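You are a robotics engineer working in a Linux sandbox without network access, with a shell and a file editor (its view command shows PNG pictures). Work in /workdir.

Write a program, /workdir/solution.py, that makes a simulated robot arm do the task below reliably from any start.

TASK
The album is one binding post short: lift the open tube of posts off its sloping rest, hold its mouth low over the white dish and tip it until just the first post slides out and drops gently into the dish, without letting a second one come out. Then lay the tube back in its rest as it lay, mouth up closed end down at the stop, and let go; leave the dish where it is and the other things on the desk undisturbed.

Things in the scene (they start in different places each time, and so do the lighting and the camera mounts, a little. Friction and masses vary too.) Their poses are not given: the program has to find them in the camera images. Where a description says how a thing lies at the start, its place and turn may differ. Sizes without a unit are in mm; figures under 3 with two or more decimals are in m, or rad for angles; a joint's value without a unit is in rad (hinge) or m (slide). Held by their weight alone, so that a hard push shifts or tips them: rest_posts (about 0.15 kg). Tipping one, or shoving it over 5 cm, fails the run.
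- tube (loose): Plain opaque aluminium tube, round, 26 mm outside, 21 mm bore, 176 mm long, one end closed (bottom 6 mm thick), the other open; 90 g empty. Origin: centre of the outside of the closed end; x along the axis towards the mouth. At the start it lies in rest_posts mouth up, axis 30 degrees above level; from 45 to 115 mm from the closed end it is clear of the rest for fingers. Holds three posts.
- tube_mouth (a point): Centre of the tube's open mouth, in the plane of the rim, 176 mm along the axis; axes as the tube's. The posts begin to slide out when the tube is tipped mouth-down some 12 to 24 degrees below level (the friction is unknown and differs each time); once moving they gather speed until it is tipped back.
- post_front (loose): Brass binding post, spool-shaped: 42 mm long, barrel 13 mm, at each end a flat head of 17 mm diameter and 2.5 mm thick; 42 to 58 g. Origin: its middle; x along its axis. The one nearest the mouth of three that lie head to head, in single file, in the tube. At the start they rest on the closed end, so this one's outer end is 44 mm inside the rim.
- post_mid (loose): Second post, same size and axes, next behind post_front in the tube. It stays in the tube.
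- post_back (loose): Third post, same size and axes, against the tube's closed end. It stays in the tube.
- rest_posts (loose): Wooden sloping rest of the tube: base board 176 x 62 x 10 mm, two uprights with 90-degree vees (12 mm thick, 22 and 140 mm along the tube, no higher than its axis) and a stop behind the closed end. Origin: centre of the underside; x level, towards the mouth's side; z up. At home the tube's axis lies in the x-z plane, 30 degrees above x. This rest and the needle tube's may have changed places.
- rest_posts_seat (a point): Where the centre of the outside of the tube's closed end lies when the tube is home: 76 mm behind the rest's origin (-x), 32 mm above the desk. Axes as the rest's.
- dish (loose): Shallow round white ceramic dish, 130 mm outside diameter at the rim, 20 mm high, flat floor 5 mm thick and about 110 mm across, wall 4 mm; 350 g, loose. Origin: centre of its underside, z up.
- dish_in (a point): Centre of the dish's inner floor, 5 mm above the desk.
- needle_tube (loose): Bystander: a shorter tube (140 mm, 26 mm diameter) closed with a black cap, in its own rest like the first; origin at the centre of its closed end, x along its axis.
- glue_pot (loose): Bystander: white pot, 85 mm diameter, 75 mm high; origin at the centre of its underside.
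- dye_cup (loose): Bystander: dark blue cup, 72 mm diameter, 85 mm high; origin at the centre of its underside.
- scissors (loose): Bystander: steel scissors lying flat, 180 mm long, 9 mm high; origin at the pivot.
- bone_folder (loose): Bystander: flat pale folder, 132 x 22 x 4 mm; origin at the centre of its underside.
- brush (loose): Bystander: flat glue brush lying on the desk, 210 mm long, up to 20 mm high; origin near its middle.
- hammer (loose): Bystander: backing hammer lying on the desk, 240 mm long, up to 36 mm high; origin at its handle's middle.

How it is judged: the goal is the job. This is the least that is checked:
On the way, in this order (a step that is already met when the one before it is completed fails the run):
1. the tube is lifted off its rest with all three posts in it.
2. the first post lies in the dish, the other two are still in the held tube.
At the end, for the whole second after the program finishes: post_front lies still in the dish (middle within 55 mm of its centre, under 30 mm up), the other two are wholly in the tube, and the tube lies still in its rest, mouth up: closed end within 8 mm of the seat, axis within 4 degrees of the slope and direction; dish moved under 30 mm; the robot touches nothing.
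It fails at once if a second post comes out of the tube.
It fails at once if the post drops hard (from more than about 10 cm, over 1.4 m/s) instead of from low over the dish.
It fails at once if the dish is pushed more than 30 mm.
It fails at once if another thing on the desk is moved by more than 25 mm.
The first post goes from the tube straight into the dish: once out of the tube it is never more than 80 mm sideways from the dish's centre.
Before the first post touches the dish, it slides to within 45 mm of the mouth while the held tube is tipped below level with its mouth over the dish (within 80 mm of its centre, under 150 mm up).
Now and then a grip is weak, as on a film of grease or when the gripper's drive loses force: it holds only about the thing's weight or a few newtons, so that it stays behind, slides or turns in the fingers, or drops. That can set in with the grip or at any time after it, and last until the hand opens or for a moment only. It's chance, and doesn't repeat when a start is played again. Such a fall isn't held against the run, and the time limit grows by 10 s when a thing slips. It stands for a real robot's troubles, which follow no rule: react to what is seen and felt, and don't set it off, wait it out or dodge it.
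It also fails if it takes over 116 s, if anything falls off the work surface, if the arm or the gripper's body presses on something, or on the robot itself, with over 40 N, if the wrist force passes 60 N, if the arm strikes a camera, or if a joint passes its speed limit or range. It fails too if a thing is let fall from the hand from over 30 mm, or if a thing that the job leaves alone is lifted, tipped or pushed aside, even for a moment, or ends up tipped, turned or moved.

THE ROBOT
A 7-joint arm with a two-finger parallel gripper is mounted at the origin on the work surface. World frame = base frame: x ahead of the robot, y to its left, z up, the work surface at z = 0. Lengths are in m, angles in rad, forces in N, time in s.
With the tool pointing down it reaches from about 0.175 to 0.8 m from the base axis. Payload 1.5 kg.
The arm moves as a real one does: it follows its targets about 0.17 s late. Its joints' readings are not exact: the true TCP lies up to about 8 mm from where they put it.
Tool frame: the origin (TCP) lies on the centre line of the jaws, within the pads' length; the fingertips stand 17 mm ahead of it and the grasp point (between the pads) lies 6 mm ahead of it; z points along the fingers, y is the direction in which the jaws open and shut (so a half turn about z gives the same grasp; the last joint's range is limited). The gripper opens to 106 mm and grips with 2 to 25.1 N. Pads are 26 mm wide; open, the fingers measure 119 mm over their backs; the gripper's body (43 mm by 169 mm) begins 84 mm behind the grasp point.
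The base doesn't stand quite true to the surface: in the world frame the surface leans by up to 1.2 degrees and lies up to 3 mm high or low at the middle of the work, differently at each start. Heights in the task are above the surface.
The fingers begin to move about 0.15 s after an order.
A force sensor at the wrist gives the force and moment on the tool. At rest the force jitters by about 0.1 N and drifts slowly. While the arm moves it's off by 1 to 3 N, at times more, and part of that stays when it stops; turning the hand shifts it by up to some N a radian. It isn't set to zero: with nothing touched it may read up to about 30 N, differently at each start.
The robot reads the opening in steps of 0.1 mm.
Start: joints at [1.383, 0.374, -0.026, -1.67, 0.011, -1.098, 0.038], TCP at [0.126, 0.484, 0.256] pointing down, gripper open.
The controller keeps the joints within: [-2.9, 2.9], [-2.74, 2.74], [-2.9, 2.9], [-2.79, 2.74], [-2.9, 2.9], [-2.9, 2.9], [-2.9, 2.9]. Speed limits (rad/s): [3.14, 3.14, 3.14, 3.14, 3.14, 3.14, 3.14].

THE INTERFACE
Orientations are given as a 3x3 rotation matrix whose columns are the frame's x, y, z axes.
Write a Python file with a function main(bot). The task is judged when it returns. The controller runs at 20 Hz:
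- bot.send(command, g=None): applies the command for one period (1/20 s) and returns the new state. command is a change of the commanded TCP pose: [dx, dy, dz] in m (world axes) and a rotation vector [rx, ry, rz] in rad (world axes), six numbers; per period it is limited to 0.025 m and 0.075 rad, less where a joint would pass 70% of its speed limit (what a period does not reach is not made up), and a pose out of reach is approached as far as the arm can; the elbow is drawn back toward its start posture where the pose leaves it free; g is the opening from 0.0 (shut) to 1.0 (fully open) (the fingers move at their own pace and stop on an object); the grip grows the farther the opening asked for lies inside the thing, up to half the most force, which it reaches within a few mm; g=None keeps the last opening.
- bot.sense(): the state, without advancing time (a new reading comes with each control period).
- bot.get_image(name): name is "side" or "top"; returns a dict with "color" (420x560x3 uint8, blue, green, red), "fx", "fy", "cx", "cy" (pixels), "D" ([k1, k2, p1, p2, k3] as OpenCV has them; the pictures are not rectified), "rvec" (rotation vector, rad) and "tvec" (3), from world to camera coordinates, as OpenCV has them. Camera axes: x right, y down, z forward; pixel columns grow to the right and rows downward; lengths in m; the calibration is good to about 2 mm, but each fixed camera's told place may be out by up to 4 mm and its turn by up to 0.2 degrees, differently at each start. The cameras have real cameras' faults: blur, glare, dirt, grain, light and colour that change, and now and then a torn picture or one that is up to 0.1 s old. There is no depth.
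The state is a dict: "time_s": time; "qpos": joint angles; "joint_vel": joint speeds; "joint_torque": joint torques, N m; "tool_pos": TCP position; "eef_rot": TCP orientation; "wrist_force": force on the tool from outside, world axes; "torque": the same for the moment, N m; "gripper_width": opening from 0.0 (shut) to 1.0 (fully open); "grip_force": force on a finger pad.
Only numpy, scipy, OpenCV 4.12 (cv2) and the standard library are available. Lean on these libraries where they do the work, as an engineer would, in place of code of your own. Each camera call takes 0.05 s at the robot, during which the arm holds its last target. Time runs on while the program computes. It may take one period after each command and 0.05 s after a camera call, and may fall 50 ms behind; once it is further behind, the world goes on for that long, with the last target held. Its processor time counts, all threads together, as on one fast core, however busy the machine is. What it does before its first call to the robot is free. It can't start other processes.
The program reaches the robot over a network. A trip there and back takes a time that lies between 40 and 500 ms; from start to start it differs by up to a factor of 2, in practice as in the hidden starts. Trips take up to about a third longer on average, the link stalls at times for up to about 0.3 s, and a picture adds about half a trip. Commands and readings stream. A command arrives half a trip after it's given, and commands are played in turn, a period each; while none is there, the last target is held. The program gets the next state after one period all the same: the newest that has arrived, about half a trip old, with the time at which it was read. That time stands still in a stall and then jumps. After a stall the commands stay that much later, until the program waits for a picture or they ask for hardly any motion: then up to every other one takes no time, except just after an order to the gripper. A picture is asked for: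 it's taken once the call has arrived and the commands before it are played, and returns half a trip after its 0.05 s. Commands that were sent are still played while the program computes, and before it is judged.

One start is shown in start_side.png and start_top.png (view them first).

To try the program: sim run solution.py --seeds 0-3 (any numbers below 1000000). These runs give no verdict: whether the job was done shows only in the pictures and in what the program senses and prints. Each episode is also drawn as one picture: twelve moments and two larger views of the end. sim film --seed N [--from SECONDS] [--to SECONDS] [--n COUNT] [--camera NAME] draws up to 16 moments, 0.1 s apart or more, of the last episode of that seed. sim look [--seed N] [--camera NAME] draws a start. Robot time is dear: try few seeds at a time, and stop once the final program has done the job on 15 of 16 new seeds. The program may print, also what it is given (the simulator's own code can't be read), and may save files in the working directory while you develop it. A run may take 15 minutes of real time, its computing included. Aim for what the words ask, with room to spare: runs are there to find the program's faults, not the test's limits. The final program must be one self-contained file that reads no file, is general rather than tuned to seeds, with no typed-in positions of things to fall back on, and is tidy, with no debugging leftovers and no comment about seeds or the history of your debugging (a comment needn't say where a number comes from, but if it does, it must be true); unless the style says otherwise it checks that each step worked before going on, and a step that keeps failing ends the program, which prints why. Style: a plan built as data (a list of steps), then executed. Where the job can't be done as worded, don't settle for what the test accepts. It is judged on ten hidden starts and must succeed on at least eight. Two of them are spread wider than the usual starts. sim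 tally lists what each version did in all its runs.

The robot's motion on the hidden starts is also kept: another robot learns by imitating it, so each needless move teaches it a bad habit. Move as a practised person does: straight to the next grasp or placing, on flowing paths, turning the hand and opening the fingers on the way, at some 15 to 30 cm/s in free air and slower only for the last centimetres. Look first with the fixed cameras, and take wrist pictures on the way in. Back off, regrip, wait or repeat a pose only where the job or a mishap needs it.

View /workdir/start_side.png

View /workdir/start_top.png

```bash
cd /workdir; ls -la; sim --help; sim run --help; sim film --help; sim look --help; nproc; python3 -c "import cv2,scipy,numpy;print(cv2.__version__,scipy.__version__,numpy.__version__)"
```

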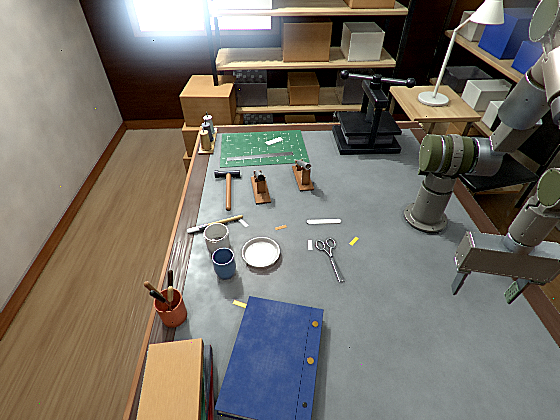

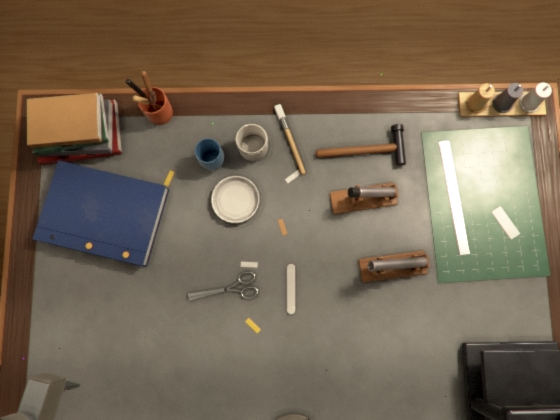

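```text
total 708
drwxr-xr-x  3 agent agent   4096 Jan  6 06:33 .
drwxr-xr-x 23 root  root    4096 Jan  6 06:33 ..
drwxr-xr-x  2 agent agent   4096 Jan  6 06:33 pics
-rw-r--r--  1 agent agent 421201 Jan  1  1970 start_side.png
-rw-r--r--  1 agent agent 289324 Jan  1  1970 start_top.png
usage: sim [-h] {run,look,film,tally} ...

positional arguments:
  {run,look,film,tally}

options:
  -h, --help            show this help message and exit
usage: sim run [-h] [--seeds SEEDS] [--film] program

positional arguments:
  program

options:
  -h, --help     show this help message and exit
  --seeds SEEDS
  --film
usage: sim film [-h] [--seed SEED] [--from START] [--to STOP] [--n N]
                [--camera CAMERA]

options:
  -h, --help       show this help message and exit
  --seed SEED
  --from START
  --to STOP
  --n N
  --camera CAMERA
usage: sim look [-h] [--seed SEED] [--camera CAMERA]

options:
  -h, --help       show this help message and exit
  --seed SEED
  --camera CAMERA
4
4.12.0 1.16.1 2.3.5
```

```bash
cd /workdir; mkdir -p data; cat > grab.py <<'E'
import numpy as np, pickle, time, os
def main(bot):
    s=bot.sense(); print(s)
    out={'s':s,'ims':[]}
    for i in range(3):
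        for n in('top','side'):
            im=bot.get_image(n); out['ims'].append((n,im)); print(n,bot.sense()['time_s'])
    for n,im in out['ims'][:2]: print({k:v for k,v in im.items() if k!='color'})
    k=len(os.listdir('data'))
    pickle.dump(out,open('data/g_%d_%d.pkl'%(time.time()*1000,os.getpid()),'wb'))
E
sim run grab.py --seeds 0-1; ls data pics; sim look --seed 2; sim tally
```

```text
seed 0: ran (3.93 s)
  peaks (forces smoothed over 0.04 s; joint_speed as a share of its limit): {'wrist_N': 0.23, 'joint_speed': 0.0}
  printed:
    {'time_s': 0.0, 'qpos': array([ 1.38337767,  0.38081717, -0.02512566, -1.67653658,  0.01269387,
           -1.09822696,  0.03780671]), 'joint_vel': array([-0.00338653,  0.00799551, -0.0001726 , -0.00740394,  0.0025973 ,
           -0.0007884 ,  0.00070753]), 'joint_torque': array([ 1.00395598e-02, -2.38807024e+01, -1.76205364e+00,  9.01933736e+00,
           -6.44087669e-01, -1.09442145e-02,  3.89893501e-03]), 'tool_pos': array([0.12426837, 0.48080025, 0.24961401]), 'eef_rot': array([[ 0.25170171,  0.96779287, -0.00481839],
           [ 0.96770478, -0.25174416, -0.01312765],
           [-0.01391785, -0.00135853, -0.99990222]]), 'wrist_force': array([  4.86414042,   9.28042462, -15.54034404]), 'torque': array([ 0.24701762, -0.29897408, -0.10282046]), 'grip_force': 0.0, 'gripper_width': 1.0005472730703906}
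    top 0.2667
    side 0.7167
    top 1.1833
    side 1.5833
    top 2.05
    side 2.4833
    {'fx': 529.4333333333334, 'fy': 529.4333333333334, 'cx': 294.20000000000005, 'cy': 221.98333333333332, 'D': array([-0.0024,  0.    ,  0.    ,  0.    ,  0.    ]), 'rvec': array([ 2.1071854 , -2.12161106,  0.19804405]), 'tvec': array([-0.00804368,  0.56604497,  1.29483007])}
    {'fx': 320.88875, 'fy': 320.94125, 'cx': 280.62, 'cy': 202.71, 'D': array([-3.283e-02,  3.659e-02, -2.300e-04,  3.000e-05, -1.260e-02]), 'rvec': array([ 0.05879674,  2.84209487, -1.25514012]), 'tvec': array([0.55826785, 0.06823226, 1.22604075])}
seed 1: ran (3.2 s)
  peaks (forces smoothed over 0.04 s; joint_speed as a share of its limit): {'wrist_N': 0.07, 'joint_speed': 0.0}
  printed:
    {'time_s': 0.0, 'qpos': array([ 1.38360788,  0.37382639, -0.02504403, -1.67678185,  0.01282826,
           -1.09854533,  0.03779865]), 'joint_vel': array([-0.00385392, -0.00043321, -0.00088303,  0.00142759, -0.0003572 ,
            0.00027608,  0.00094887]), 'joint_torque': array([-5.25813348e-01, -2.59045000e+01, -1.86947807e+00,  9.24085819e+00,
           -6.80916764e-01,  3.25608862e-02,  3.72222846e-03]), 'tool_pos': array([0.12408851, 0.48088792, 0.2529899 ]), 'eef_rot': array([[ 0.25147074,  0.96785752, -0.00377979],
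           [ 0.96783574, -0.25149156, -0.00678029],
           [-0.00751294, -0.00195317, -0.99996987]]), 'wrist_force': array([ 1.36309697, -8.89610584, -4.00860471]), 'torque': array([-0.10103009,  0.02093919, -0.09476848]), 'grip_force': 0.0, 'gripper_width': 1.0005472730703906}
    top 0.2083
    side 0.55
    top 0.875
    side 1.175
    top 1.4667
    side 1.825
    {'fx': 529.4333333333334, 'fy': 529.4333333333334, 'cx': 294.20000000000005, 'cy': 221.98333333333332, 'D': array([-0.0024,  0.    ,  0.    ,  0.    ,  0.    ]), 'rvec': array([ 2.08001454, -2.16412909,  0.19578024]), 'tvec': array([0.02432105, 0.56534143, 1.32218314])}
    {'fx': 320.88875, 'fy': 320.94125, 'cx': 280.62, 'cy': 202.71, 'D': array([-3.283e-02,  3.659e-02, -2.300e-04,  3.000e-05, -1.260e-02]), 'rvec': array([ 0.11481407,  2.8383504 , -1.26328493]), 'tvec': array([0.55566362, 0.03850427, 1.25238938])}
2 run
data:
g_1799217263387_865.pkl
g_1799217264583_866.pkl

pics:
picture: /workdir/pics/look_1.png
version 1, grab.py: 2 runs, on seeds 0-1; peak wrist force 0 N, highest fall 0 mm, largest shift of a thing to be left alone 0 mm
The program as it stands hasn't run.
```

```bash
cd /workdir; cat > grab.py <<'E'
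import numpy as np, pickle, time, os
def main(bot):
    s=bot.sense()
    out={'s':s,'ims':[]}
    for i in range(2):
        for n in('top','side'):
            im=bot.get_image(n); out['ims'].append((n,im))
    pickle.dump(out,open('data/g_%d_%d.pkl'%(time.time()*1000,os.getpid()),'wb'))
    print(os.getpid(), out['ims'][0][1]['tvec'], bot.sense()['time_s'])
E
cat > v.py <<'E'
import pickle,glob,cv2,numpy as np
for f in sorted(glob.glob('data/g_*')):
    d=pickle.load(open(f,'rb'))
    for n,im in d['ims'][:2]:
        R=cv2.Rodrigues(im['rvec'])[0]; print(n,-R.T@im['tvec'],R[2])
d=pickle.load(open(sorted(glob.glob('data/g_*'))[0],'rb'))
t=d['ims'][0][1]['color'];s=d['ims'][1][1]['color']
cv2.imwrite('a.png',np.vstack([cv2.resize(t[90:330,170:470],None,fx=4,fy=4,interpolation=cv2.INTER_CUBIC),cv2.resize(s[140:300,170:370],None,fx=6,fy=6,interpolation=cv2.INTER_CUBIC)]))
E
python3 v.py
```

View /workdir/a.png

View /workdir/pics/look_1.png

```text
top [0.31089336 0.00348677 1.40417373] [ 0.18541748 -0.00115263 -0.98265916]
side [0.62671092 0.85693952 0.86695552] [-0.05984071 -0.7405572  -0.66932363]
top [ 0.30317211 -0.02323149  1.38007373] [ 0.1946146   0.00838735 -0.98084393]
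side [0.61311871 0.83185152 0.86695043] [-0.04648789 -0.73797581 -0.67322402]
```

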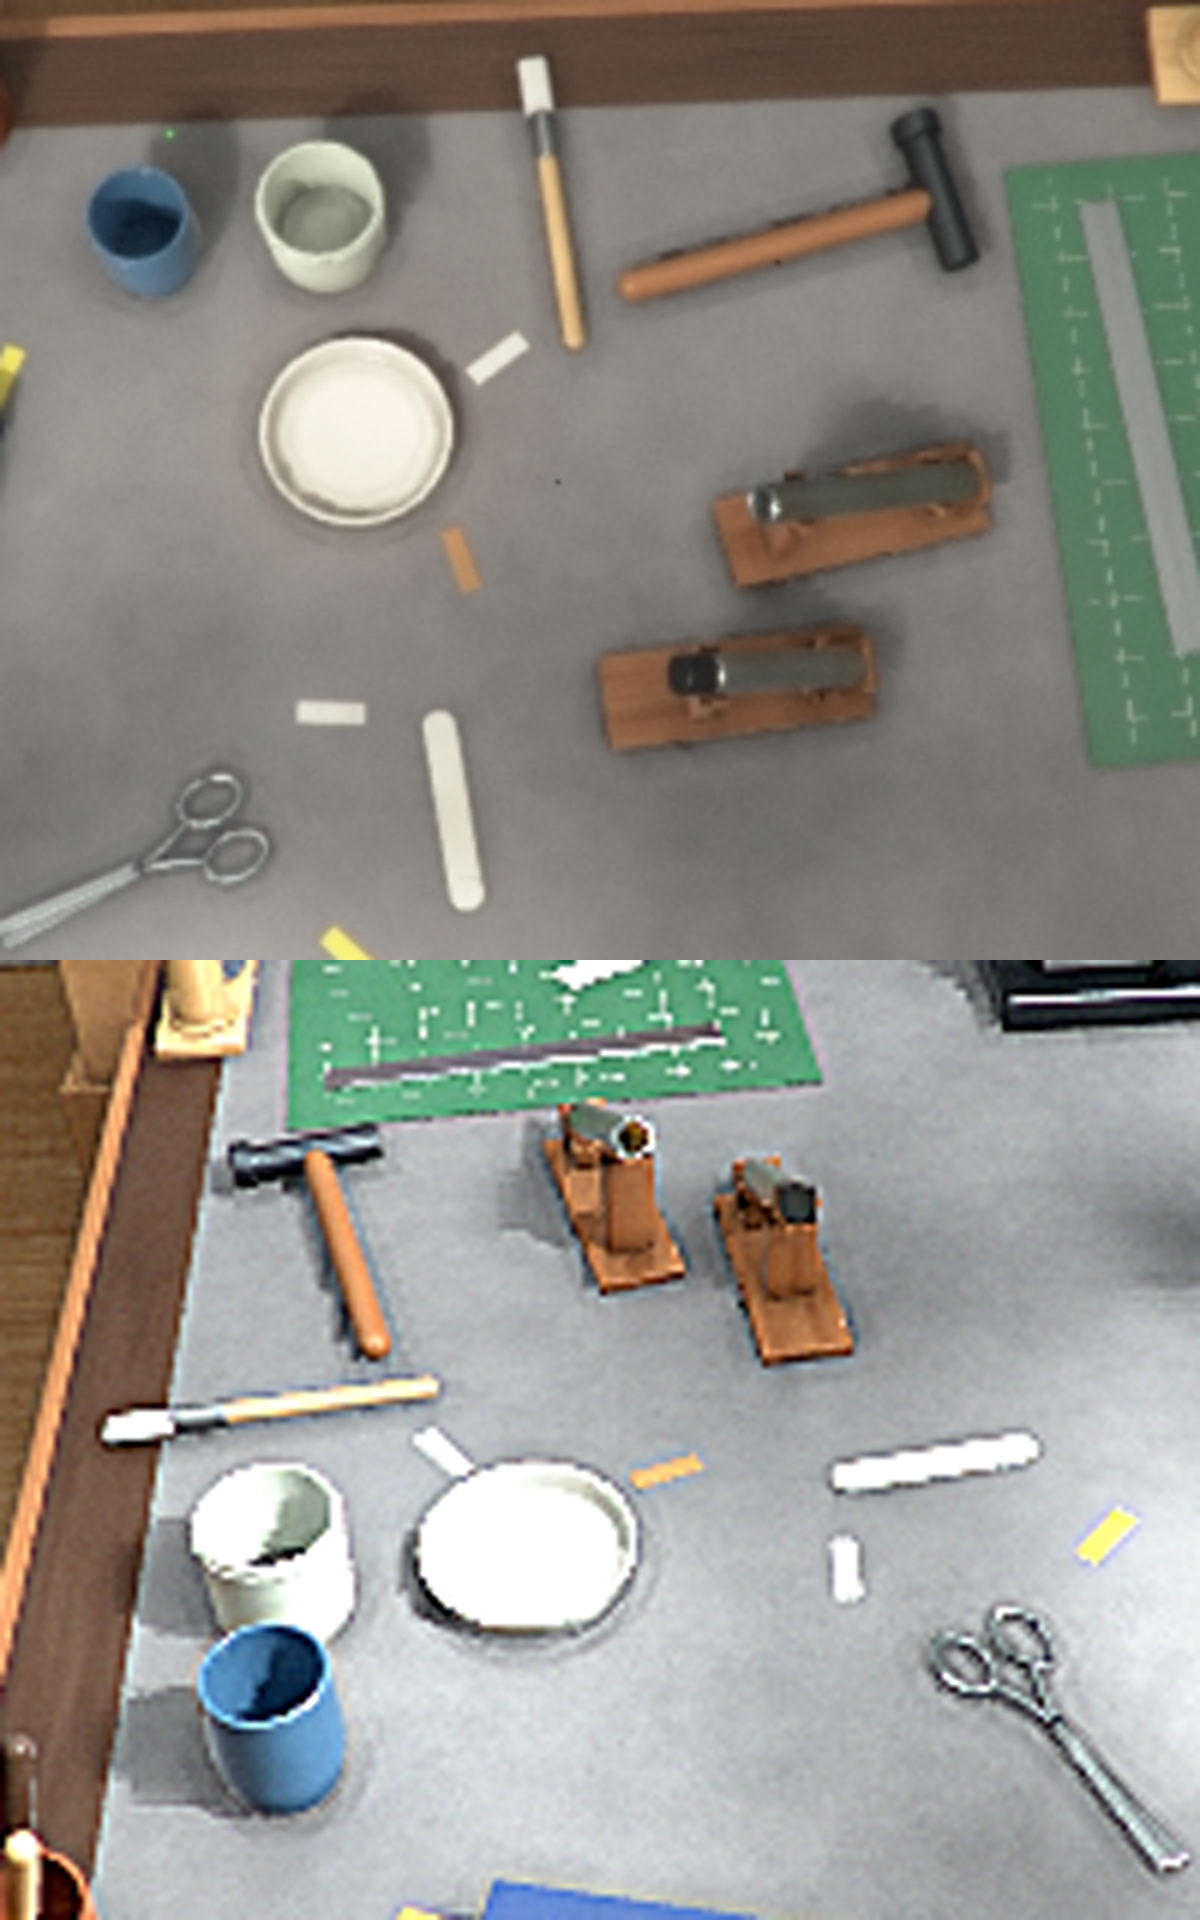

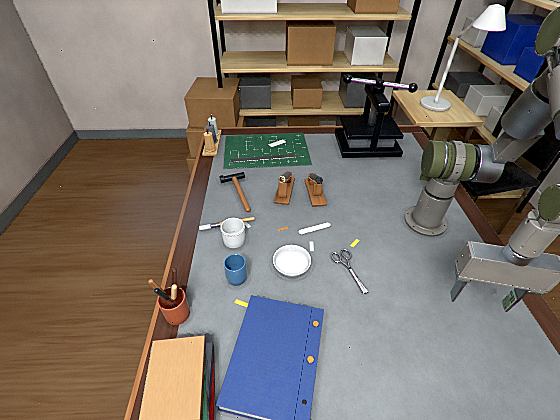

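```bash
cd /workdir; sim run grab.py --seeds 2-15 | grep -v peaks | grep -v printed; cat > v.py <<'E'
import pickle,glob,cv2,numpy as np
T=[];S=[]
for f in sorted(glob.glob('data/g_*')):
    d=pickle.load(open(f,'rb'))
    print(f,d['ims'][0][1]['tvec'])
    T.append(cv2.resize(d['ims'][0][1]['color'][70:350,140:490],None,fx=1.4,fy=1.4,interpolation=cv2.INTER_CUBIC));S.append(cv2.resize(d['ims'][1][1]['color'][130:310,170:395],(490,392),interpolation=cv2.INTER_CUBIC))
for n,L in(('a',T),('b',S)):
    cv2.imwrite(n+'.png',np.vstack([np.hstack(L[i:i+4]) for i in range(0,16,4)]))
E
python3 v.py
```

View /workdir/a.png

View /workdir/b.png

```text
seed 2: ran (2.56 s)
    1610 [-0.02007921  0.56787056  1.31445721] 1.15
seed 3: ran (2.77 s)
    1615 [0.00361809 0.5450696  1.31712843] 1.35
seed 4: ran (2.48 s)
    1613 [-0.04062011  0.5673926   1.32613178] 1.1
seed 5: ran (2.91 s)
    1612 [-7.04905617e-04  5.56958973e-01  1.30855915e+00] 1.5
seed 6: ran (2.84 s)
    2356 [-0.01996965  0.57220867  1.32107961] 1.425
seed 7: ran (3.15 s)
    2448 [-0.04467822  0.55942119  1.29242367] 1.7083
seed 8: ran (3.2 s)
    2451 [-0.0321319   0.56499462  1.3174077 ] 1.7667
seed 9: ran (2.4 s)
    2453 [0.02039125 0.57366743 1.32190164] 1.0333
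seed 10: ran (2.5 s)
    3133 [-0.02911465  0.54627358  1.34865177] 1.1167
seed 11: ran (2.67 s)
    3238 [0.01502245 0.56120577 1.31900637] 1.2667
seed 12: ran (2.33 s)
    3241 [-0.01247016  0.5627574   1.30458485] 0.9667
seed 13: ran (2.48 s)
    3244 [0.00615538 0.56113615 1.33452605] 1.1
seed 14: ran (3.0 s)
    4067 [-0.0207539   0.54404761  1.31941162] 1.5583
seed 15: ran (2.69 s)
    4070 [0.00583993 0.55005564 1.3197589 ] 1.3
14 run
data/g_1799217263387_865.pkl [0.02432105 0.56534143 1.32218314]
data/g_1799217264583_866.pkl [-0.00804368  0.56604497  1.29483007]
data/g_1799217351144_1610.pkl [-0.02007921  0.56787056  1.31445721]
data/g_1799217352702_1613.pkl [-0.04062011  0.5673926   1.32613178]
data/g_1799217352882_1612.pkl [-7.04905617e-04  5.56958973e-01  1.30855915e+00]
data/g_1799217353448_1615.pkl [0.00361809 0.5450696  1.31712843]
data/g_1799217359345_2356.pkl [-0.01996965  0.57220867  1.32107961]
data/g_1799217360770_2453.pkl [0.02039125 0.57366743 1.32190164]
data/g_1799217361425_2448.pkl [-0.04467822  0.55942119  1.29242367]
data/g_1799217361870_2451.pkl [-0.0321319   0.56499462  1.3174077 ]
data/g_1799217368197_3133.pkl [-0.02911465  0.54627358  1.34865177]
data/g_1799217368492_3238.pkl [0.01502245 0.56120577 1.31900637]
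data/g_1799217368888_3241.pkl [-0.01247016  0.5627574   1.30458485]
data/g_1799217369434_3244.pkl [0.00615538 0.56113615 1.33452605]
data/g_1799217375071_4067.pkl [-0.0207539   0.54404761  1.31941162]
data/g_1799217375230_4070.pkl [0.00583993 0.55005564 1.3197589 ]
```

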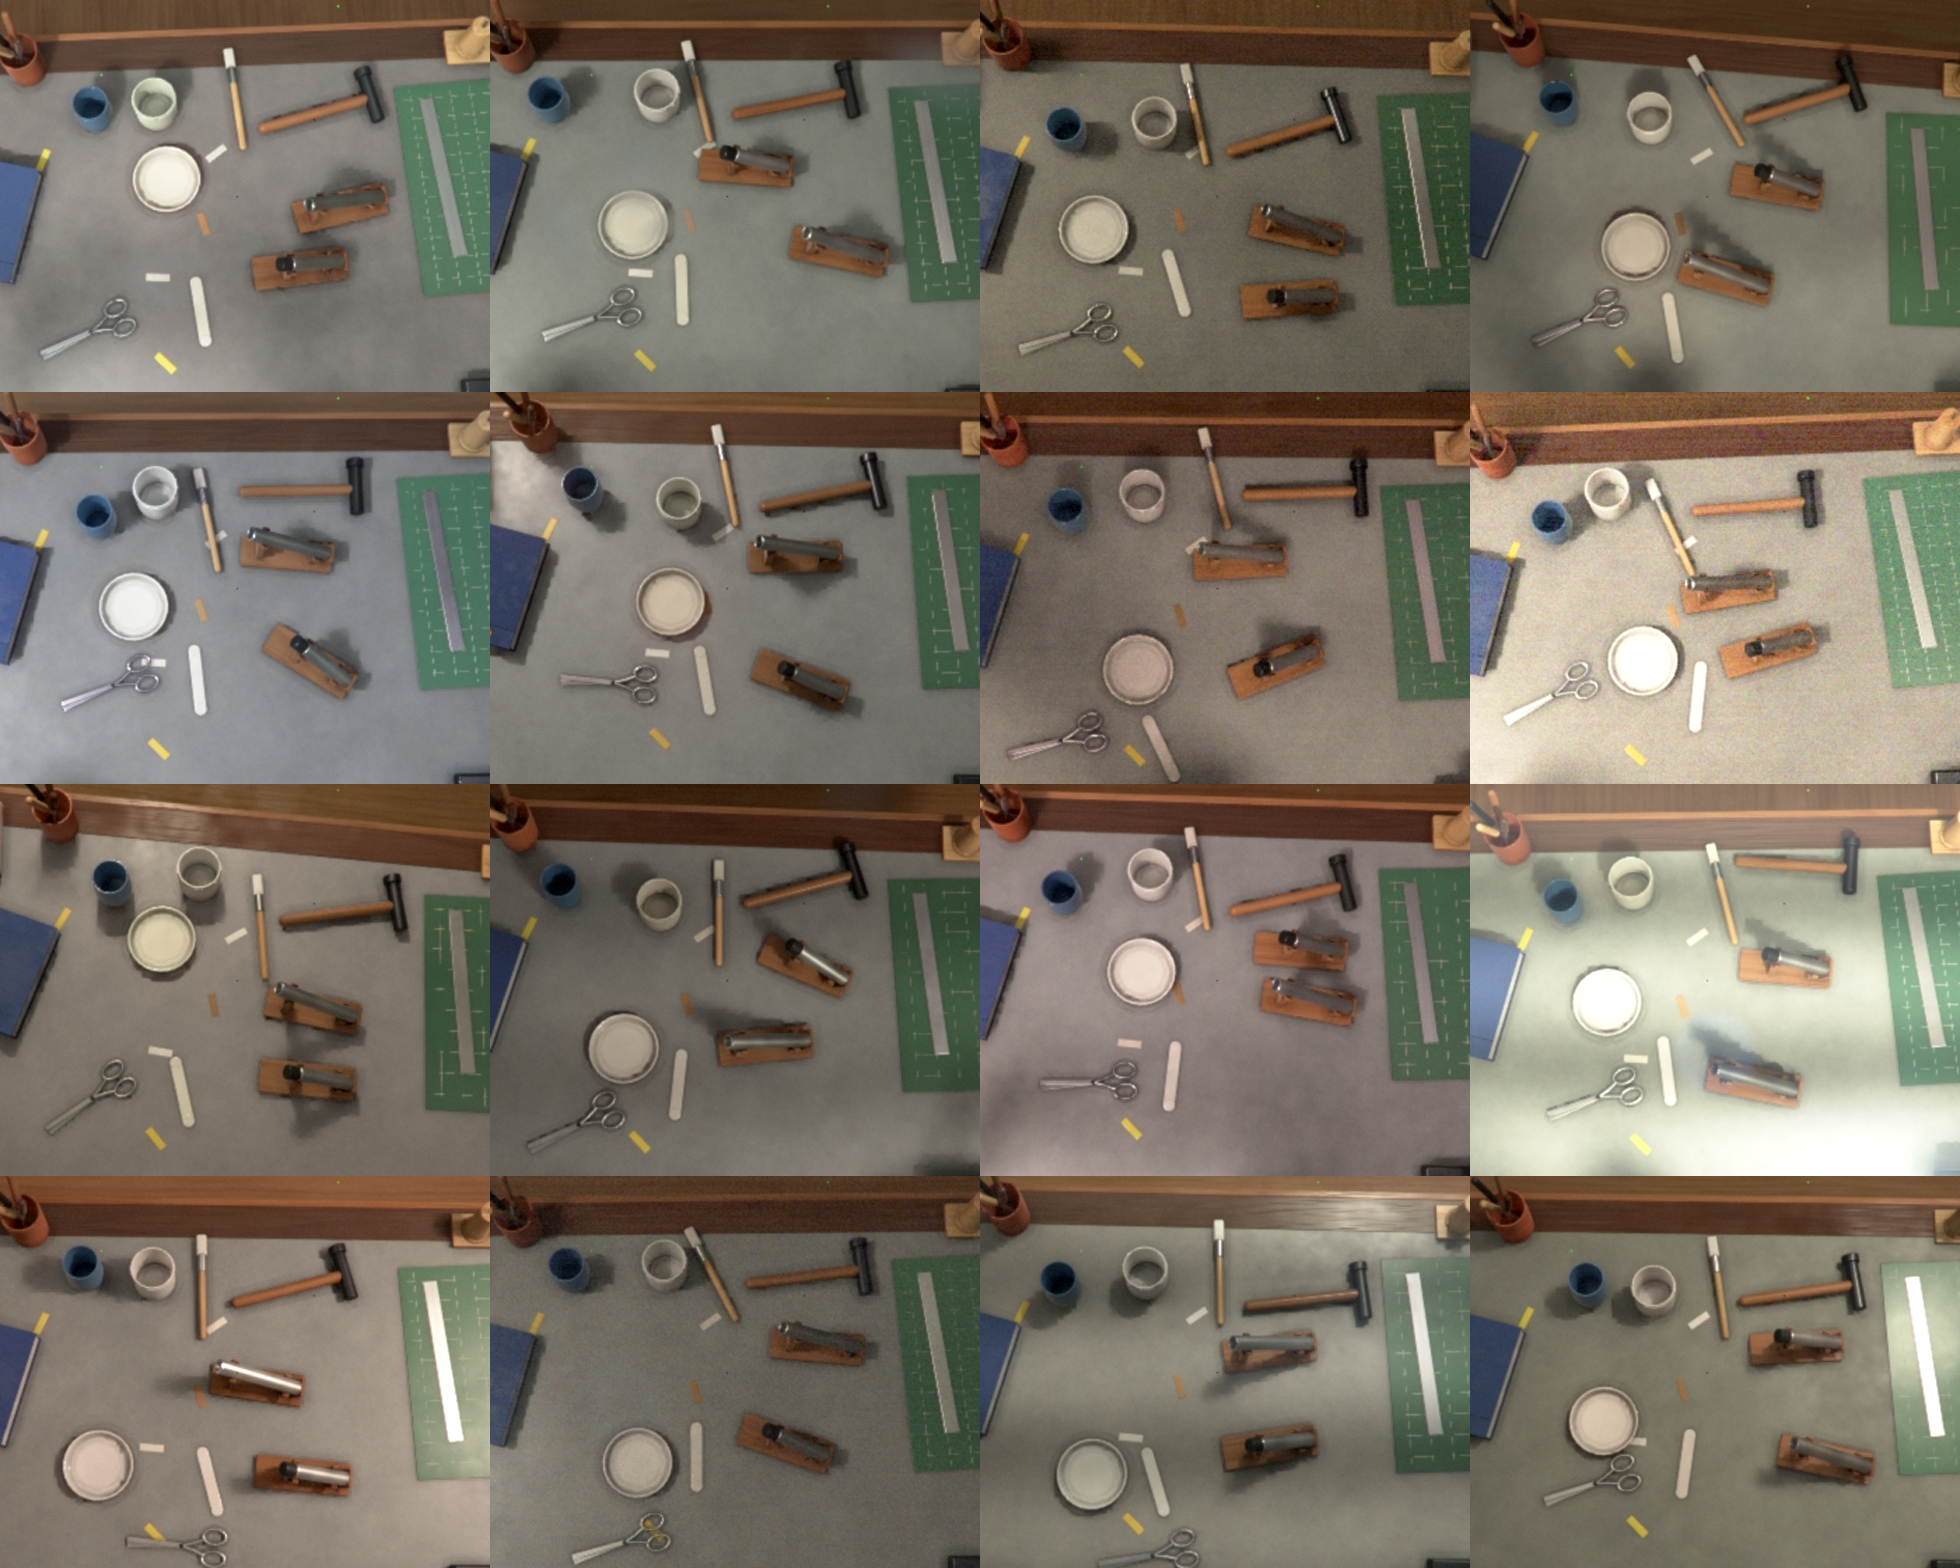

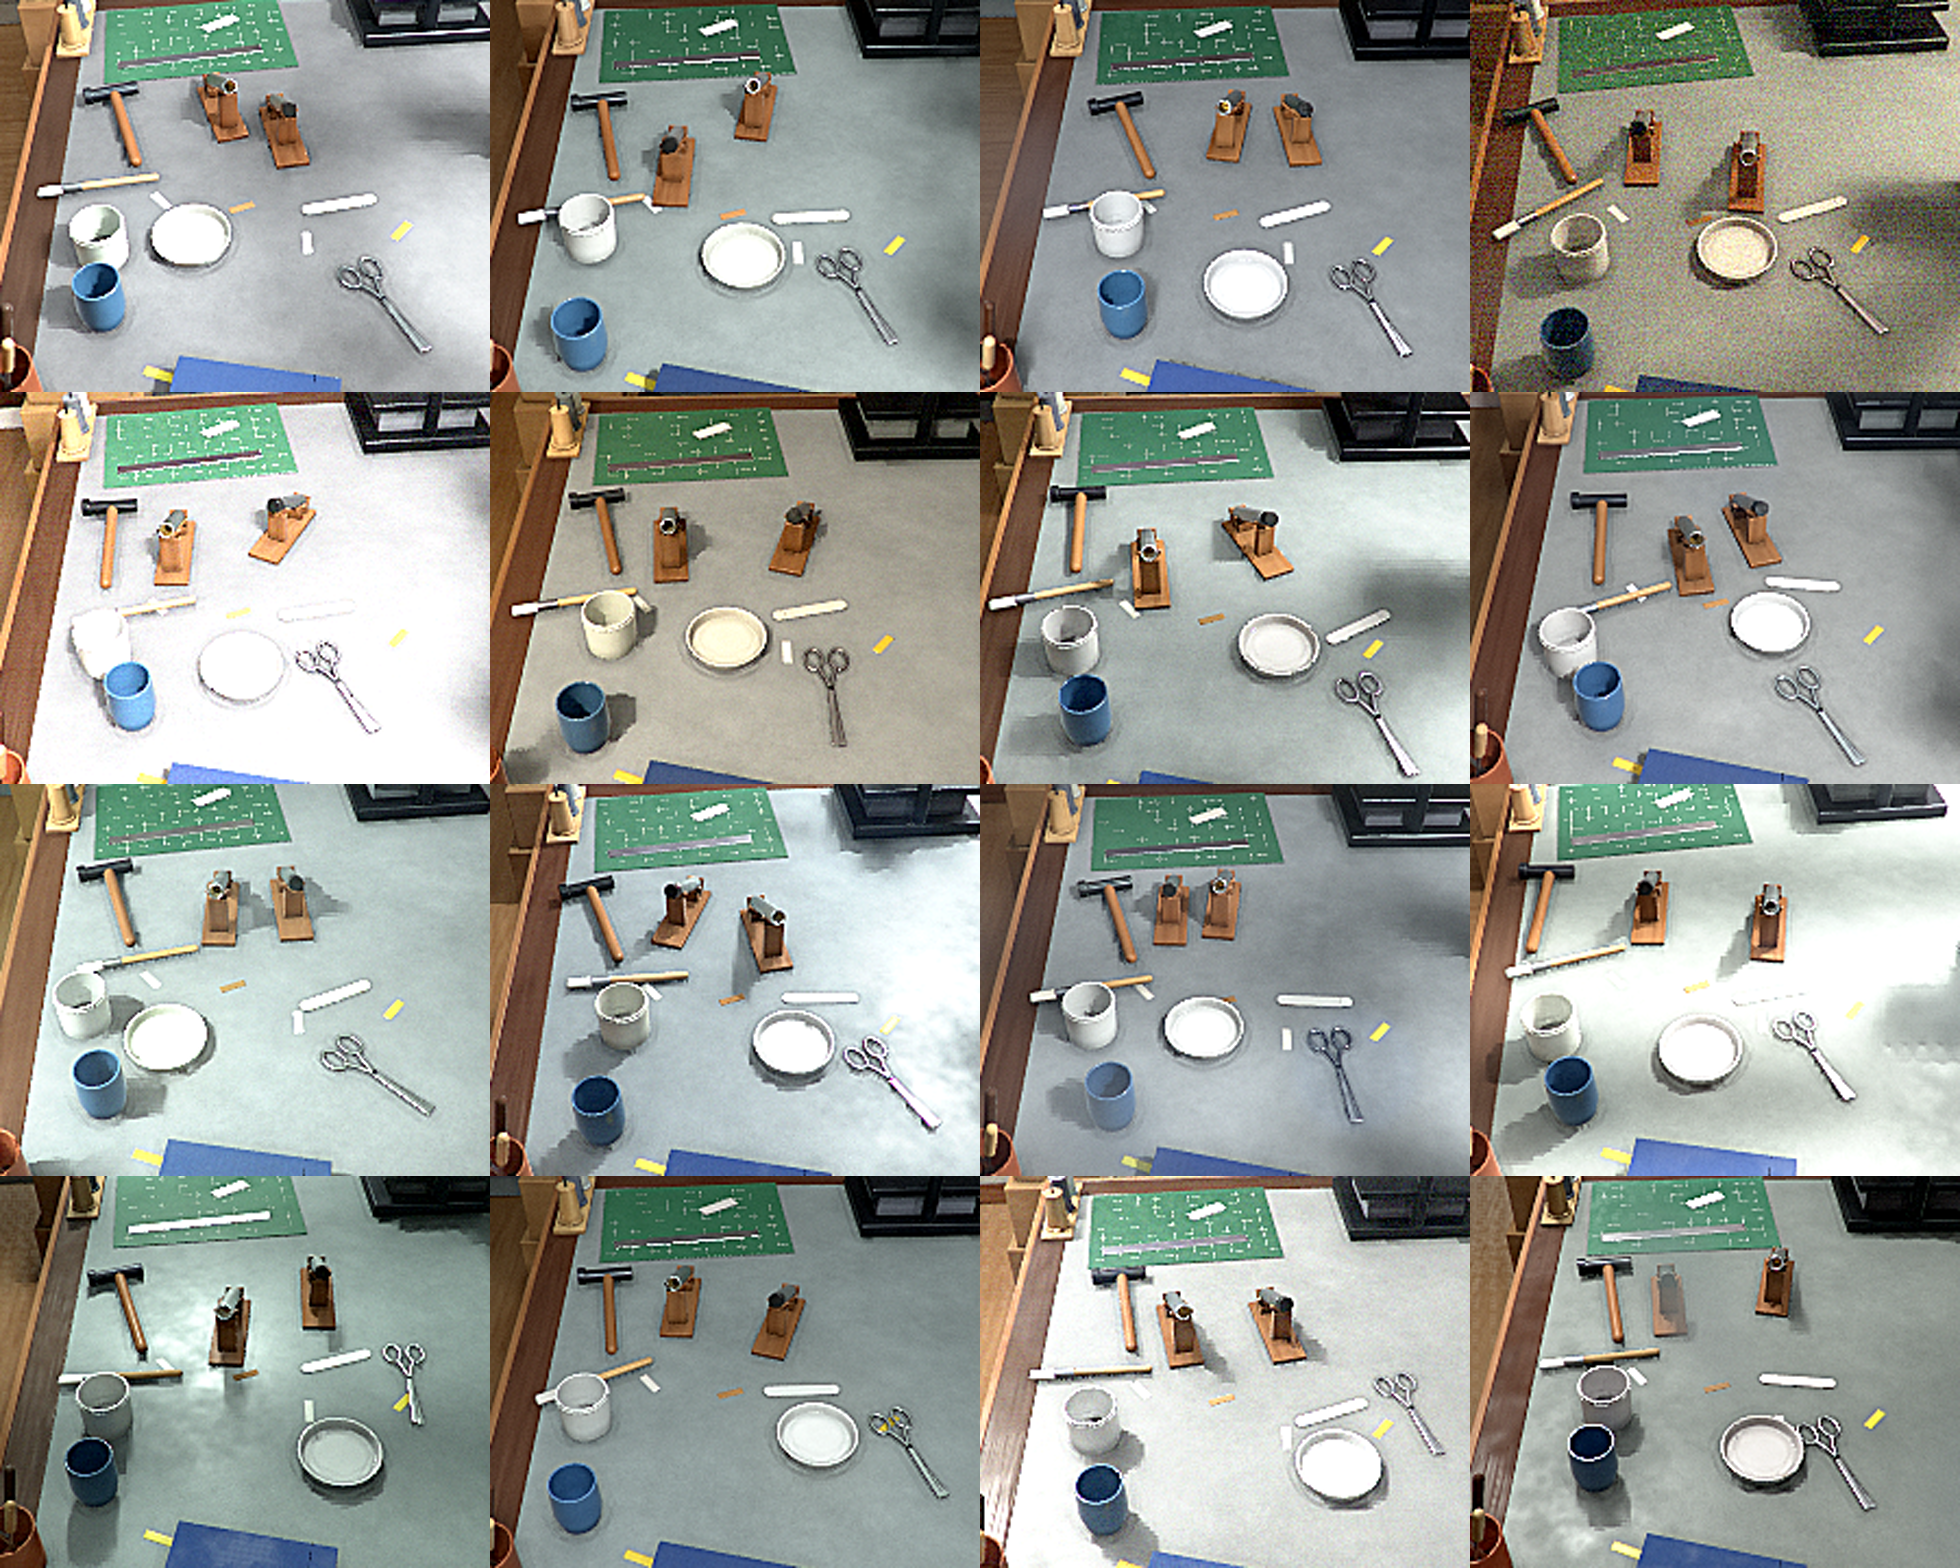

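```bash
cd /workdir; sim look --seed 2 --camera foo; cat > v.py <<'E'
import pickle,glob,cv2,numpy as np
F=sorted(glob.glob('data/g_*'))
def g(i,k): 
    d=pickle.load(open(F[i],'rb')); return ((d['ims'][k][1]['color'].astype(float)+d['ims'][k+2][1]['color'])/2).astype(np.uint8)
r=lambda a:cv2.resize(a,(960,720),interpolation=cv2.INTER_CUBIC)
cv2.imwrite('a.png',np.vstack([np.hstack([r(g(4,0)[160:295,290:470]),r(g(4,1)[165:225,240:320])]),np.hstack([r(g(9,0)[160:295,270:450]),r(g(9,1)[160:220,235:315])])]))
E
python3 v.py
```

View /workdir/a.png

```text
refused: cameras: side, top
```

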